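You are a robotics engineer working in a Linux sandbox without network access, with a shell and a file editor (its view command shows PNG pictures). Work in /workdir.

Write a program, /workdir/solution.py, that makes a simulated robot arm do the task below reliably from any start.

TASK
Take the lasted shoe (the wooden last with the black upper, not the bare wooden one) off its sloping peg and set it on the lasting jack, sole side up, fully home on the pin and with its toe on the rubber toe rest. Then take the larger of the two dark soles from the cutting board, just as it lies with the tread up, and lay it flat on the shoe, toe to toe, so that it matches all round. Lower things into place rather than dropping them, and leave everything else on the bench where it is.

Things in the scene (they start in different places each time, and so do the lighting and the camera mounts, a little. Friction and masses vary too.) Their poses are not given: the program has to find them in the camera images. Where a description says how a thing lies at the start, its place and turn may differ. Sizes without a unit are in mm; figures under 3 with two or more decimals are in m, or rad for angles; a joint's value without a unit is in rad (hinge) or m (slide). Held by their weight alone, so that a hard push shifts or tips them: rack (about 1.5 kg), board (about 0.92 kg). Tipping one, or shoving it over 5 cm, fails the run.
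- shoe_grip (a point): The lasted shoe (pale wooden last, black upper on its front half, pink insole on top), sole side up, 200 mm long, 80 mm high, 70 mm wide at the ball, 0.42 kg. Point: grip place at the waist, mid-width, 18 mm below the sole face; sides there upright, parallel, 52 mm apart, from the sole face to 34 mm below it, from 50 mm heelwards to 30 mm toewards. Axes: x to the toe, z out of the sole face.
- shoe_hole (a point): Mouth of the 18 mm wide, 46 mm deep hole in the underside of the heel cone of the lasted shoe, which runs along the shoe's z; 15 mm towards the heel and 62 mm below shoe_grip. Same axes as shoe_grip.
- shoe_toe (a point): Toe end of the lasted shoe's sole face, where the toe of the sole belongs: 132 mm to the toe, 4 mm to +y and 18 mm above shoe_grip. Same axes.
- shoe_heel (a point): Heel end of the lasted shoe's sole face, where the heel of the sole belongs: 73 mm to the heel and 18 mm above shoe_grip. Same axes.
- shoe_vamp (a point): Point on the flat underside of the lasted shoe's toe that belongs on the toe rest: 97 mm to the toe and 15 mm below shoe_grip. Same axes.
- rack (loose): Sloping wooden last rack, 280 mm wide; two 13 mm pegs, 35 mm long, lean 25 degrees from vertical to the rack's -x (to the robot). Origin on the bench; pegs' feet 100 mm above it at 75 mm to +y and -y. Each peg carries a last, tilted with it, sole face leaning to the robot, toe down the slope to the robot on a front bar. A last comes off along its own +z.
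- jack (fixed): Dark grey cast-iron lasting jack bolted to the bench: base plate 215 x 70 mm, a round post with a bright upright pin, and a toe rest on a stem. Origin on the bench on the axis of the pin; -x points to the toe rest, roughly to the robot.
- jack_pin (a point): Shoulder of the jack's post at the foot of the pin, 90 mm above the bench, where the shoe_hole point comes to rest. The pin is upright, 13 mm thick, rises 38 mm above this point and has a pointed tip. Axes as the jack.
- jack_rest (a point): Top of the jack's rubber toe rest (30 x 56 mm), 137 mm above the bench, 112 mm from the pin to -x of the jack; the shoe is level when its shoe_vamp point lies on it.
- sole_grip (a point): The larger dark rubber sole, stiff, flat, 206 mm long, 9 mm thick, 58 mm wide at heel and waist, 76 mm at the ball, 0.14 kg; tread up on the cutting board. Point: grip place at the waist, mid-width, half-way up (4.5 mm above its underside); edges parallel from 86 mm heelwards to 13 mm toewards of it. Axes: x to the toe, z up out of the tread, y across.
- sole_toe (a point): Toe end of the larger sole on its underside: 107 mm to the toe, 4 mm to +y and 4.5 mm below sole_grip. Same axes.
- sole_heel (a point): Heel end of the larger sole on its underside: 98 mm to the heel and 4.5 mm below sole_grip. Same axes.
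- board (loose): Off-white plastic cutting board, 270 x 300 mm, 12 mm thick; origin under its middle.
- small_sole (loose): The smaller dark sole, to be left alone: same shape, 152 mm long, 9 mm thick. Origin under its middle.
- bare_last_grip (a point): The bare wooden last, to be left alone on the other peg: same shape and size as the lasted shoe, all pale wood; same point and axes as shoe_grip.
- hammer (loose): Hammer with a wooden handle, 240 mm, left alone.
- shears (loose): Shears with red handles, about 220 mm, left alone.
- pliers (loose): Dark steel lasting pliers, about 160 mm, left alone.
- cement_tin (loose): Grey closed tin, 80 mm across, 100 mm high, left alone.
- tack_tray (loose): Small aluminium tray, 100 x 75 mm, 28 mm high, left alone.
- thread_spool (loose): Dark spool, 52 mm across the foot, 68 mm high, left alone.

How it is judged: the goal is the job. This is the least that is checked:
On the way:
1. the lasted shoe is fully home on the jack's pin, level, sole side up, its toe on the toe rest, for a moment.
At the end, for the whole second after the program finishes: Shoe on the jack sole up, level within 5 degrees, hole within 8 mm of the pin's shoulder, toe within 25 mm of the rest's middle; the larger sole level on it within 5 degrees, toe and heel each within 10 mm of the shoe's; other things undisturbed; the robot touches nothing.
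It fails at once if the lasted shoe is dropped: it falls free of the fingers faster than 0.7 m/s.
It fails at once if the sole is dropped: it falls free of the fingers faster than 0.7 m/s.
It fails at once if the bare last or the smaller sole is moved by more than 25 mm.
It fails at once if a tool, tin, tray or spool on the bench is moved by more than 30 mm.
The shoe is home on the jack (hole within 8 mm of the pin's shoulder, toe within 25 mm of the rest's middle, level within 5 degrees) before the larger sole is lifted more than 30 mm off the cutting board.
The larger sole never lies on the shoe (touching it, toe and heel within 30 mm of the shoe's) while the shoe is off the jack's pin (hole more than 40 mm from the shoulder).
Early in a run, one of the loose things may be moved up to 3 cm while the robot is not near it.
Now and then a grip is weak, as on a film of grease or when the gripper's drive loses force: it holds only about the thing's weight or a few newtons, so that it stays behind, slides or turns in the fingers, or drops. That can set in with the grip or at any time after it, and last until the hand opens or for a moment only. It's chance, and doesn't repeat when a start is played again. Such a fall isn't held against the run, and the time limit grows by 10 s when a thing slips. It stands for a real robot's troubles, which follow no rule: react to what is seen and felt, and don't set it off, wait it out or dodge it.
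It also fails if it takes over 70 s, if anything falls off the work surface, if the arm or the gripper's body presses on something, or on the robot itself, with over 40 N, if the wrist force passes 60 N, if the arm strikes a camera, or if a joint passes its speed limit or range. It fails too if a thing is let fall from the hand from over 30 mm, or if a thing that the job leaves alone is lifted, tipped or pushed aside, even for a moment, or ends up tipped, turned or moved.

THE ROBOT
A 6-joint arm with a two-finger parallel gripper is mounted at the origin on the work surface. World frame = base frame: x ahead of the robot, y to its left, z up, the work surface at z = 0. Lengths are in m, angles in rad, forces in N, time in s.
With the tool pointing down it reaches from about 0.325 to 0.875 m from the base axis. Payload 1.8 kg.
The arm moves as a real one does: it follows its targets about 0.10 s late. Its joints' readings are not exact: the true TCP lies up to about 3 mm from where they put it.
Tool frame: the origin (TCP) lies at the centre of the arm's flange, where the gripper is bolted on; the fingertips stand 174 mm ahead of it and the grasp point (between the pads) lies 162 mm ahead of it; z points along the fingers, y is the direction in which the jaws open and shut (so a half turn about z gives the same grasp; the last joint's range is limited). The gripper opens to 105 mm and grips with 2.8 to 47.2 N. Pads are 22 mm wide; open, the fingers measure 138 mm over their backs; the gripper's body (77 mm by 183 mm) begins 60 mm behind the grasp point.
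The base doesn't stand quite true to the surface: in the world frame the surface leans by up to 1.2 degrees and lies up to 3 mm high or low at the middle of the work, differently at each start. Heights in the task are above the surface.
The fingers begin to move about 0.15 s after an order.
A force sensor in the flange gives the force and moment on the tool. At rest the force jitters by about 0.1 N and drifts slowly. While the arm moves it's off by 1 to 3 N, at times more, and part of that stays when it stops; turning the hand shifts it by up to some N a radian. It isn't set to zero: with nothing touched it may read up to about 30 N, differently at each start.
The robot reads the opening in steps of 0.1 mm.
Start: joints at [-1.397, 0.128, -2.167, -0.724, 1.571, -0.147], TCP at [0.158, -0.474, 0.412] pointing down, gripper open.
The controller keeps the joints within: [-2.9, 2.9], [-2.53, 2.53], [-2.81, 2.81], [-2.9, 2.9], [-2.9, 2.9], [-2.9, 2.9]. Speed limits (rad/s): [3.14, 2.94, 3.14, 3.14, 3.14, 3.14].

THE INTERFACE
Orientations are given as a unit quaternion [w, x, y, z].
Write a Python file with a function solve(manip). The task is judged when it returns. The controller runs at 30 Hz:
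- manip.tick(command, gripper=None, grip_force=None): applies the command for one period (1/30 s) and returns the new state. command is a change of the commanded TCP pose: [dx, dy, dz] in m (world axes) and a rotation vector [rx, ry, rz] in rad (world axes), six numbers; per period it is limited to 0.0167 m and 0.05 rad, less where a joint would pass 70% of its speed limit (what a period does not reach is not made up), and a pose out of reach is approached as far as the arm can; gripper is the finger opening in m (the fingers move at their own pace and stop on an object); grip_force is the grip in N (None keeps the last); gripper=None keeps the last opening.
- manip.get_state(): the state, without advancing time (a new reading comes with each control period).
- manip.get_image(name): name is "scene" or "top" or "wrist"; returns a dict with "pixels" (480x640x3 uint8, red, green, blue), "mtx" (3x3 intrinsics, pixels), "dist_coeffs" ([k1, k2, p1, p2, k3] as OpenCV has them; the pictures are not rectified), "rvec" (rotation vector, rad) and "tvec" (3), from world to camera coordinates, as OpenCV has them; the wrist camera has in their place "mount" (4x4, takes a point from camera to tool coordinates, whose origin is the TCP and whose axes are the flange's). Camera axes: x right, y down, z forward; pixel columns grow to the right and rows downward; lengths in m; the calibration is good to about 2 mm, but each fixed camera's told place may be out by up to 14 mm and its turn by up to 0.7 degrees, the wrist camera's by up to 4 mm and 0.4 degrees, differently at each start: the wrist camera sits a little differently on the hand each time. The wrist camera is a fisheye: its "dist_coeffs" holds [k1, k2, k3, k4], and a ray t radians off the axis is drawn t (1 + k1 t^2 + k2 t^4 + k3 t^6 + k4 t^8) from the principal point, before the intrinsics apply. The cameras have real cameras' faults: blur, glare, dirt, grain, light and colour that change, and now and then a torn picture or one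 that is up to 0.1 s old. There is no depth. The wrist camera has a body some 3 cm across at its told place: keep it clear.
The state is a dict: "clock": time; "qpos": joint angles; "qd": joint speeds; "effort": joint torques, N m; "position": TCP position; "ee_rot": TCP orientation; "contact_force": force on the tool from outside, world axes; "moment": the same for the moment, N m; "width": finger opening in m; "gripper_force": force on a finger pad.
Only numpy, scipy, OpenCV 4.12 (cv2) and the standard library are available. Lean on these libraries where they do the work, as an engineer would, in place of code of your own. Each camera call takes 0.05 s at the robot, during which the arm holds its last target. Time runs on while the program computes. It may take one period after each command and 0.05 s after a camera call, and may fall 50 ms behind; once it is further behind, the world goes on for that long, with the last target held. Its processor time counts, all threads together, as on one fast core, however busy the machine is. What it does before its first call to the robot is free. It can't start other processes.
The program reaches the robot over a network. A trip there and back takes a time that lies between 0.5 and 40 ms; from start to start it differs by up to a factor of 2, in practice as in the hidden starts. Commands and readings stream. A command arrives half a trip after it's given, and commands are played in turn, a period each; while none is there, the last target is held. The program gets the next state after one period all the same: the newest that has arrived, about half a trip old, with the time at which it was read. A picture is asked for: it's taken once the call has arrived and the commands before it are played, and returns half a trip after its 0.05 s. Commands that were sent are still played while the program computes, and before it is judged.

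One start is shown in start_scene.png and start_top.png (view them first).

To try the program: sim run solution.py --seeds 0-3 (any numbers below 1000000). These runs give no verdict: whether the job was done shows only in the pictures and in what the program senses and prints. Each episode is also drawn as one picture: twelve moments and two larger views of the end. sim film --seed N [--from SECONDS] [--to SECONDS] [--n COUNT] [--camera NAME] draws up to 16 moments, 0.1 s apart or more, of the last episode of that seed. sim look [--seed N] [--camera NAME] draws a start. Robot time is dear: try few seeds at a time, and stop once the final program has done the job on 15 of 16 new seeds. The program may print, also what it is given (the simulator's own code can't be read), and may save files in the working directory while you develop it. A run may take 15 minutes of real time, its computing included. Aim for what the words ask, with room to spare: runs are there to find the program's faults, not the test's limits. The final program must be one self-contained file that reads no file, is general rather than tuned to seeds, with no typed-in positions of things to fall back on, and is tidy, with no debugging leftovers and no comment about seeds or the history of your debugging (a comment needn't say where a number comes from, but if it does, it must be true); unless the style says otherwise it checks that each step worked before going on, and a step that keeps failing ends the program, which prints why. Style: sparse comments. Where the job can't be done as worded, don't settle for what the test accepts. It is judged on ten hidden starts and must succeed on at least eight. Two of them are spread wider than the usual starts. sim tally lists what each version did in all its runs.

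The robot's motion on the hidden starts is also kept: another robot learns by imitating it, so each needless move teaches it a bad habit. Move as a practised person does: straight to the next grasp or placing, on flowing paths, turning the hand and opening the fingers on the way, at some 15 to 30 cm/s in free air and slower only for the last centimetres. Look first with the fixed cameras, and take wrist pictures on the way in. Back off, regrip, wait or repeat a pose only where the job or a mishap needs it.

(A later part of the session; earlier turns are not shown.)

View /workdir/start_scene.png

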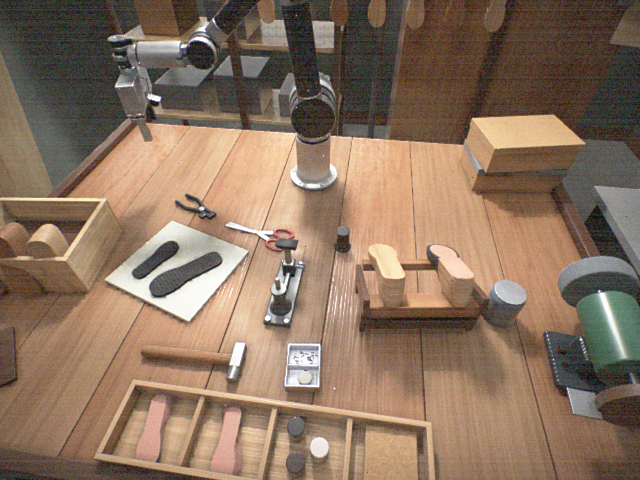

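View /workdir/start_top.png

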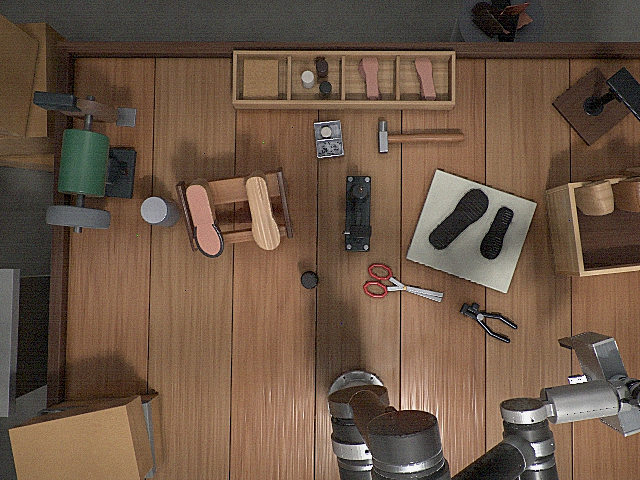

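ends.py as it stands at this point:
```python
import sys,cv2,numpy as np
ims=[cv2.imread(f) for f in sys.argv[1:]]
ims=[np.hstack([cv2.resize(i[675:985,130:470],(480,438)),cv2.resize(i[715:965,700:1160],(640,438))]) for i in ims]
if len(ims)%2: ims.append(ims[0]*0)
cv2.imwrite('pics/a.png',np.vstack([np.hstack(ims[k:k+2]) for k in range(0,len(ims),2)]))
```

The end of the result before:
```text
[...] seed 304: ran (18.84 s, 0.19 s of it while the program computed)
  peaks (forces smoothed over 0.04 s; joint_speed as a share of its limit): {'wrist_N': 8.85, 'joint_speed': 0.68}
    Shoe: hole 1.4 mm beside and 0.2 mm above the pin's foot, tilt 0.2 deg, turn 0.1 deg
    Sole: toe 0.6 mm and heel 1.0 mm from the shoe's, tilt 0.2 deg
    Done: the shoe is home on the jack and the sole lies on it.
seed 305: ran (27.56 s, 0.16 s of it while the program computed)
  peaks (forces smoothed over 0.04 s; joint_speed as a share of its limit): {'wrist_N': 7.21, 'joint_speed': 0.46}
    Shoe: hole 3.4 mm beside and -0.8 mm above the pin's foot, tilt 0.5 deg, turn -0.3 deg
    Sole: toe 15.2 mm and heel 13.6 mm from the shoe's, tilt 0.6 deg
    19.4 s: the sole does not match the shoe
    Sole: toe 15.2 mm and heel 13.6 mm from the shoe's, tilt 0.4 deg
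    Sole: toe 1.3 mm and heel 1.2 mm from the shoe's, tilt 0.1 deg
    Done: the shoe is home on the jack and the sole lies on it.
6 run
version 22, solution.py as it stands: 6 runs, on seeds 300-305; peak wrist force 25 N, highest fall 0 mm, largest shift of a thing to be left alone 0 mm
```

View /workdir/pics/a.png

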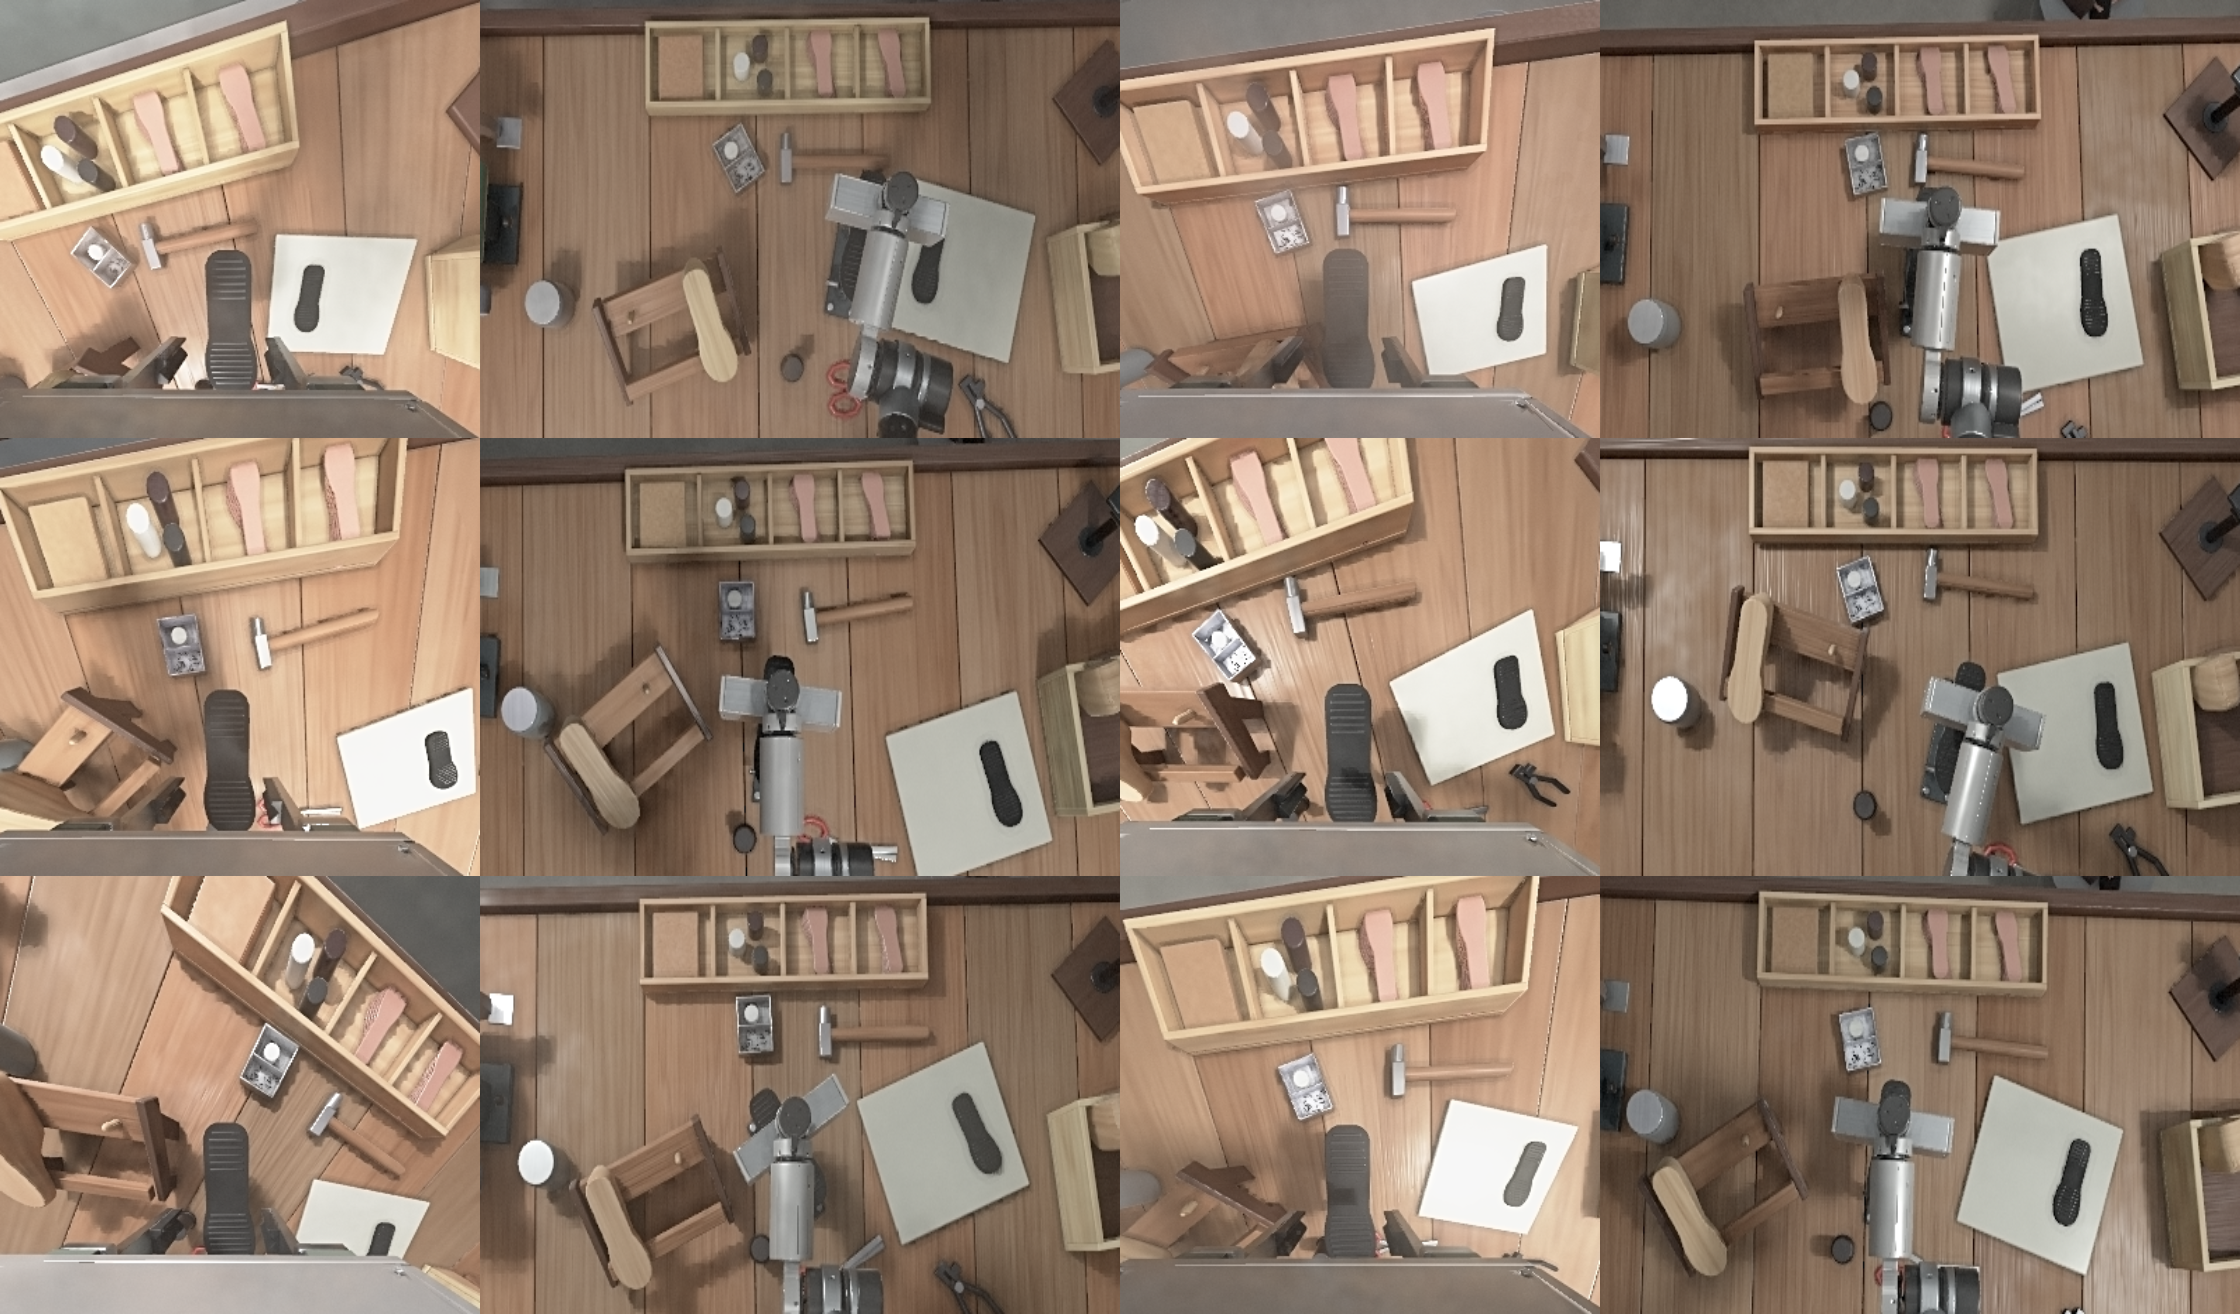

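```bash
cd /workdir && cp pics/film_*_305.png pics/b.png; sim run solution.py --seeds 306-310 2>&1 | cut -c1-200 | grep -v "drawn\|printed"; python3 ends.py pics/film_*_30[6-9].png pics/film_*_310.png; sim tally | tail -1
```

View /workdir/pics/b.png

View /workdir/pics/a.png

```text
seed 306: ran (19.58 s, 0.34 s of it while the program computed)
  peaks (forces smoothed over 0.04 s; joint_speed as a share of its limit): {'wrist_N': 7.41, 'joint_speed': 0.45}
    Shoe: hole 0.9 mm beside and -1.1 mm above the pin's foot, tilt 0.6 deg, turn -0.1 deg
    Sole: toe 1.2 mm and heel 1.2 mm from the shoe's, tilt 0.0 deg
    Done: the shoe is home on the jack and the sole lies on it.
seed 307: ran (17.97 s, 0.21 s of it while the program computed)
  peaks (forces smoothed over 0.04 s; joint_speed as a share of its limit): {'wrist_N': 7.88, 'joint_speed': 0.56}
    Shoe: hole 0.8 mm beside and -2.2 mm above the pin's foot, tilt 0.4 deg, turn -0.4 deg
    Sole: toe 1.8 mm and heel 1.7 mm from the shoe's, tilt 0.1 deg
    Done: the shoe is home on the jack and the sole lies on it.
seed 308: ran (19.52 s, 0.22 s of it while the program computed)
  peaks (forces smoothed over 0.04 s; joint_speed as a share of its limit): {'wrist_N': 8.0, 'joint_speed': 0.63}
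    Shoe: hole 0.9 mm beside and -1.2 mm above the pin's foot, tilt 0.3 deg, turn 0.1 deg
    Sole: toe 1.1 mm and heel 1.6 mm from the shoe's, tilt 0.5 deg
    Done: the shoe is home on the jack and the sole lies on it.
seed 309: ran (20.1 s, 0.27 s of it while the program computed)
  peaks (forces smoothed over 0.04 s; joint_speed as a share of its limit): {'wrist_N': 5.92, 'joint_speed': 0.49}
    Shoe: hole 0.7 mm beside and -2.7 mm above the pin's foot, tilt 1.3 deg, turn -0.4 deg
    Sole: toe 1.5 mm and heel 1.3 mm from the shoe's, tilt 0.1 deg
    Done: the shoe is home on the jack and the sole lies on it.
seed 310: ran (19.26 s, 0.19 s of it while the program computed)
  peaks (forces smoothed over 0.04 s; joint_speed as a share of its limit): {'wrist_N': 7.78, 'joint_speed': 0.43}
    Shoe: hole 2.8 mm beside and -1.7 mm above the pin's foot, tilt 0.2 deg, turn -0.2 deg
    Sole: toe 1.0 mm and heel 1.0 mm from the shoe's, tilt 0.1 deg
    Done: the shoe is home on the jack and the sole lies on it.
5 run
version 22, solution.py as it stands: 11 runs, on seeds 300-310; peak wrist force 25 N, highest fall 0 mm, largest shift of a thing to be left alone 0 mm
```

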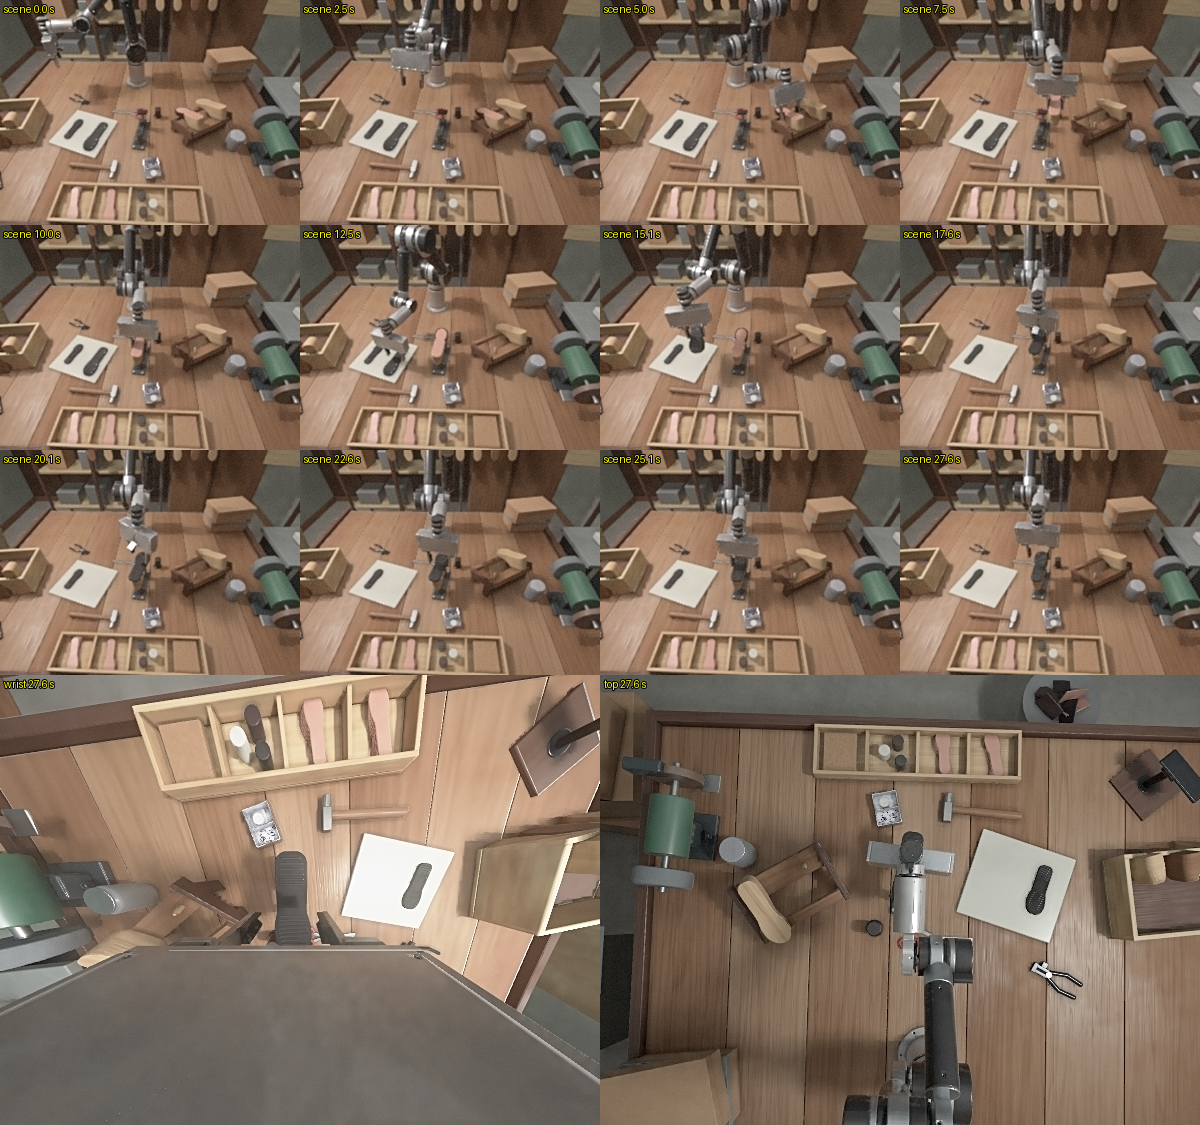

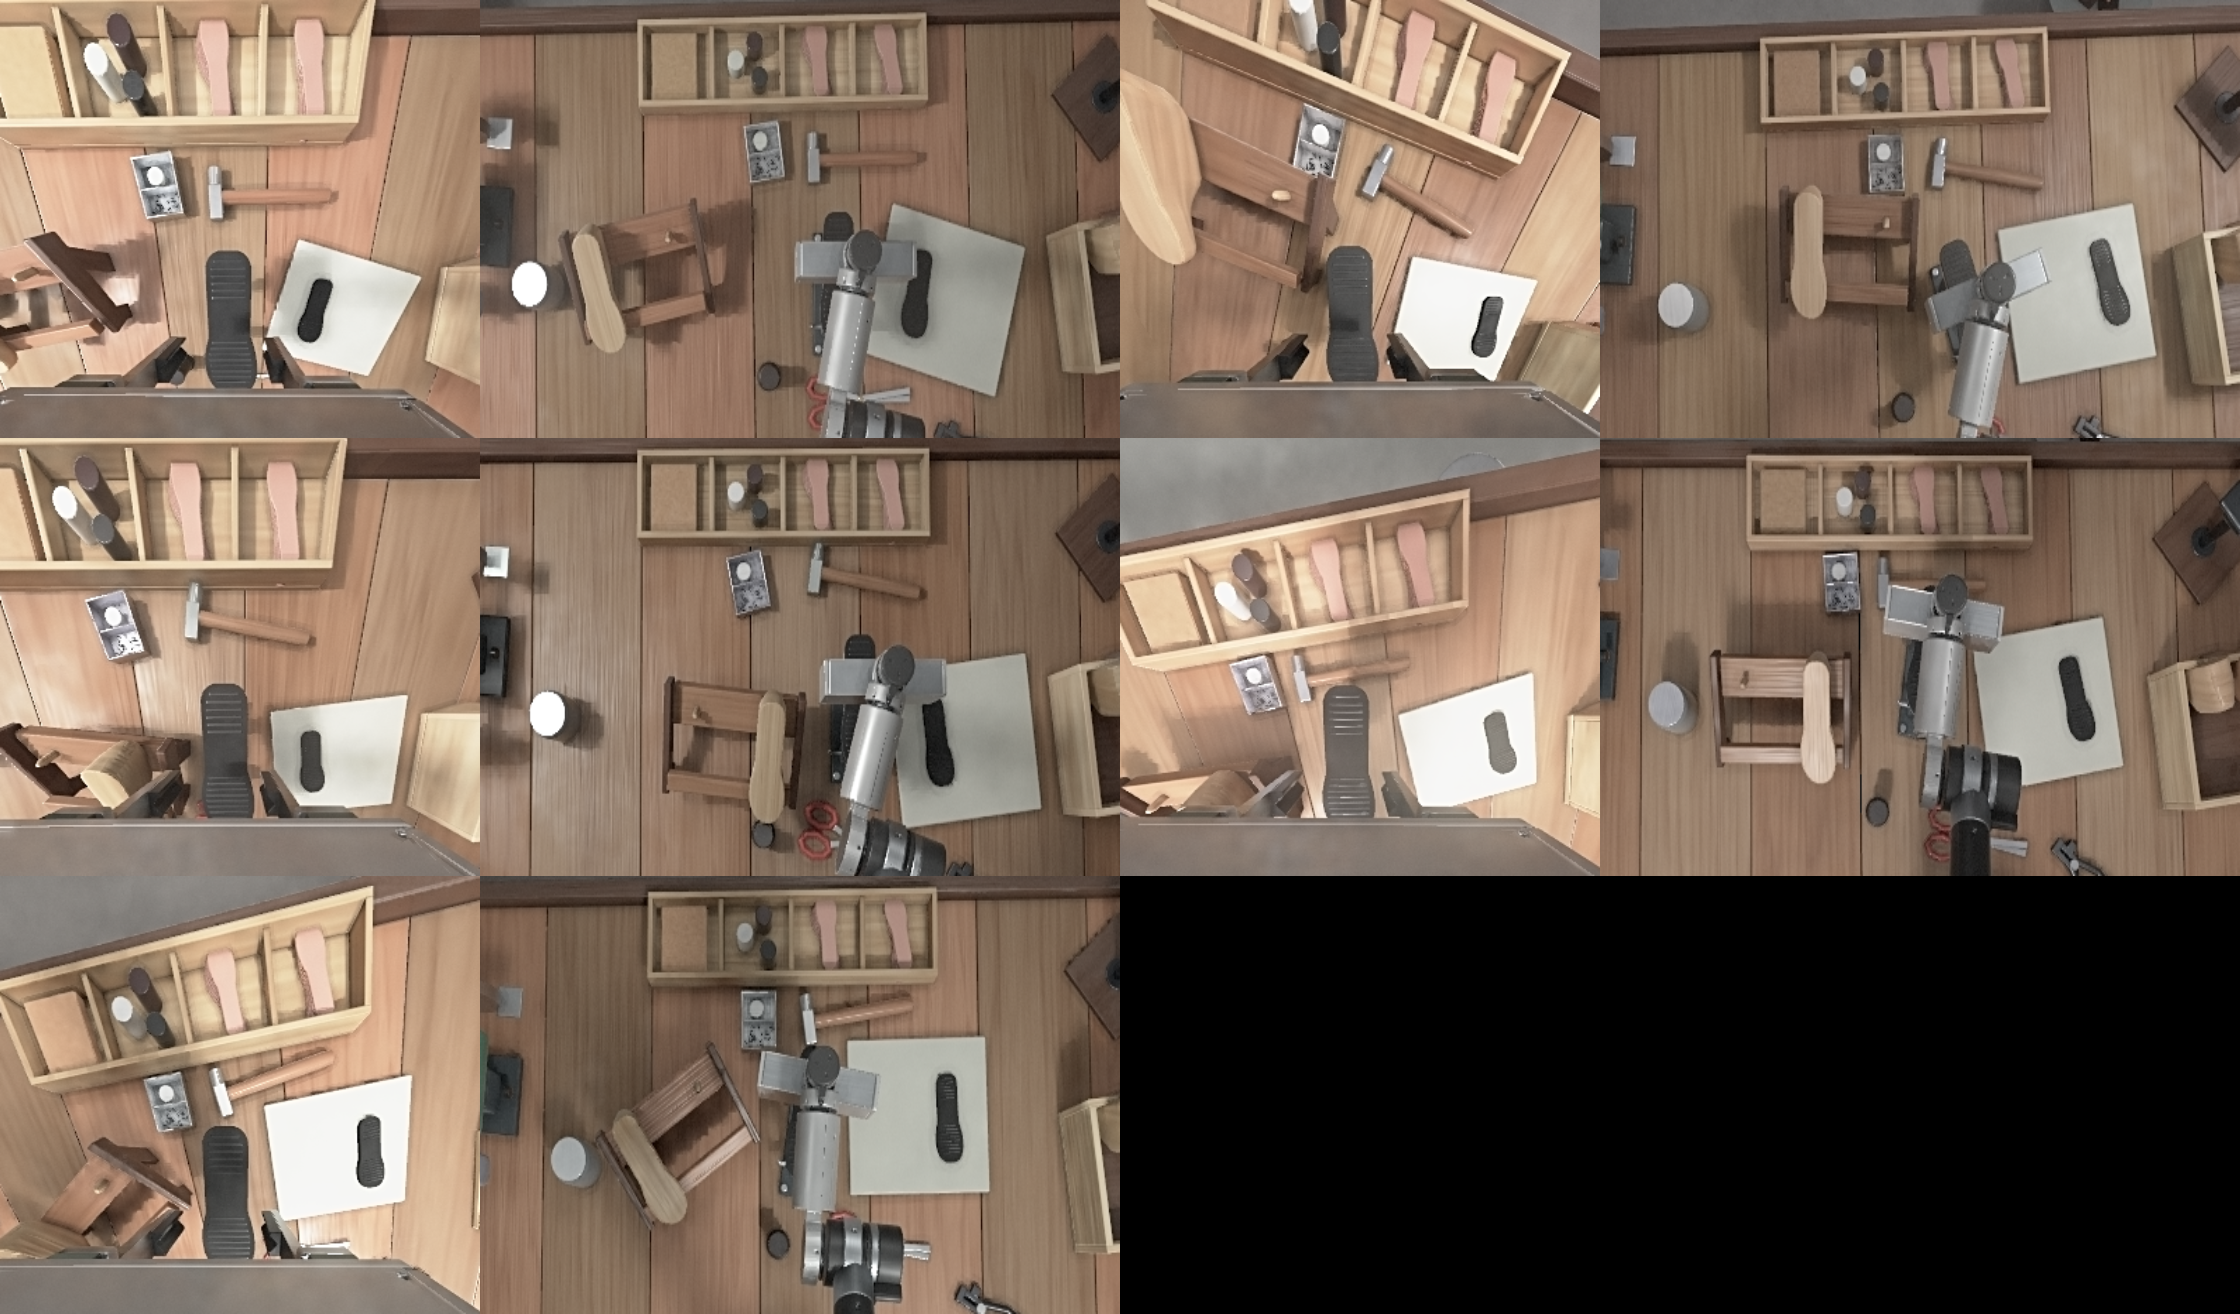

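```bash
cd /workdir && sim run solution.py --seeds 311-315 2>&1 | cut -c1-200 | grep -v "drawn\|printed"; python3 ends.py pics/film_*_31[1-5].png; sim tally | tail -9; grep -n -i "seed\|debug\|open(\|pickle" solution.py
```

View /workdir/pics/a.png

```text
seed 311: ran (24.79 s, 0.45 s of it while the program computed)
  peaks (forces smoothed over 0.04 s; joint_speed as a share of its limit): {'wrist_N': 7.21, 'joint_speed': 0.48}
    Shoe: hole 1.0 mm beside and -1.2 mm above the pin's foot, tilt 0.0 deg, turn -0.2 deg
    15.8 s: the fingertips hold too little of the sole's edge
    Sole: toe 1.1 mm and heel 1.4 mm from the shoe's, tilt 0.4 deg
    Done: the shoe is home on the jack and the sole lies on it.
seed 312: ran (19.42 s, 0.26 s of it while the program computed)
  peaks (forces smoothed over 0.04 s; joint_speed as a share of its limit): {'wrist_N': 4.26, 'joint_speed': 0.42}
    Shoe: hole 2.3 mm beside and 3.7 mm above the pin's foot, tilt 0.5 deg, turn 0.3 deg
    Sole: toe 1.2 mm and heel 2.2 mm from the shoe's, tilt 0.5 deg
    Done: the shoe is home on the jack and the sole lies on it.
seed 313: ran (21.62 s, 0.1 s of it while the program computed)
  peaks (forces smoothed over 0.04 s; joint_speed as a share of its limit): {'wrist_N': 7.17, 'joint_speed': 0.52}
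    Shoe: hole 0.5 mm beside and -1.3 mm above the pin's foot, tilt 0.5 deg, turn 0.1 deg
    Sole: toe 1.1 mm and heel 1.3 mm from the shoe's, tilt 0.2 deg
    Done: the shoe is home on the jack and the sole lies on it.
seed 314: ran (20.6 s, 0.22 s of it while the program computed)
  peaks (forces smoothed over 0.04 s; joint_speed as a share of its limit): {'wrist_N': 7.49, 'joint_speed': 0.47}
    Shoe: hole 0.8 mm beside and -0.9 mm above the pin's foot, tilt 0.2 deg, turn -0.2 deg
    Sole: toe 0.8 mm and heel 1.0 mm from the shoe's, tilt 0.3 deg
    Done: the shoe is home on the jack and the sole lies on it.
seed 315: ran (25.72 s, 0.23 s of it while the program computed)
  peaks (forces smoothed over 0.04 s; joint_speed as a share of its limit): {'wrist_N': 17.8, 'joint_speed': 0.47}
    Shoe: hole 1.1 mm beside and -0.7 mm above the pin's foot, tilt 0.1 deg, turn 0.2 deg
    15.6 s: the fingertips hold too little of the sole's edge
    Sole: toe 0.8 mm and heel 1.1 mm from the shoe's, tilt 0.2 deg
    Done: the shoe is home on the jack and the sole lies on it.
5 run
version 14, f4.py: 1 runs, on seeds 13; peak wrist force 13 N, highest fall 0 mm, largest shift of a thing to be left alone 0 mm
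version 15, f1.py: 1 runs, on seeds 18; peak wrist force 6 N, highest fall 2 mm, largest shift of a thing to be left alone 0 mm
version 16, solution.py: 16 runs, on seeds 100-115; peak wrist force 26 N, highest fall 1 mm, largest shift of a thing to be left alone 16 mm
version 17, f5.py: 1 runs, on seeds 113; peak wrist force 14 N, highest fall 0 mm, largest shift of a thing to be left alone 1 mm
version 18, f5.py: 1 runs, on seeds 115; peak wrist force 7 N, highest fall 0 mm, largest shift of a thing to be left alone 0 mm
version 19, solution.py: 6 runs, on seeds 200-205; peak wrist force 11 N, highest fall 0 mm, largest shift of a thing to be left alone 5 mm
version 20, dev.py: 1 runs, on seeds 200; peak wrist force 9 N, highest fall 0 mm, largest shift of a thing to be left alone 9 mm
version 21, dev.py: 2 runs, on seeds 16,200; peak wrist force 16 N, highest fall 1 mm, largest shift of a thing to be left alone 2 mm
version 22, solution.py as it stands: 16 runs, on seeds 300-315; peak wrist force 25 N, highest fall 0 mm, largest shift of a thing to be left alone 7 mm
611:    def open(self, width):
789:        self.arm.open(self.grip.opening)
805:        arm.open(self.grip.opening)
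954:        arm.open(SHOE_GRIP.opening)
1060:        arm.open(SOLE_GRIP.opening)
```

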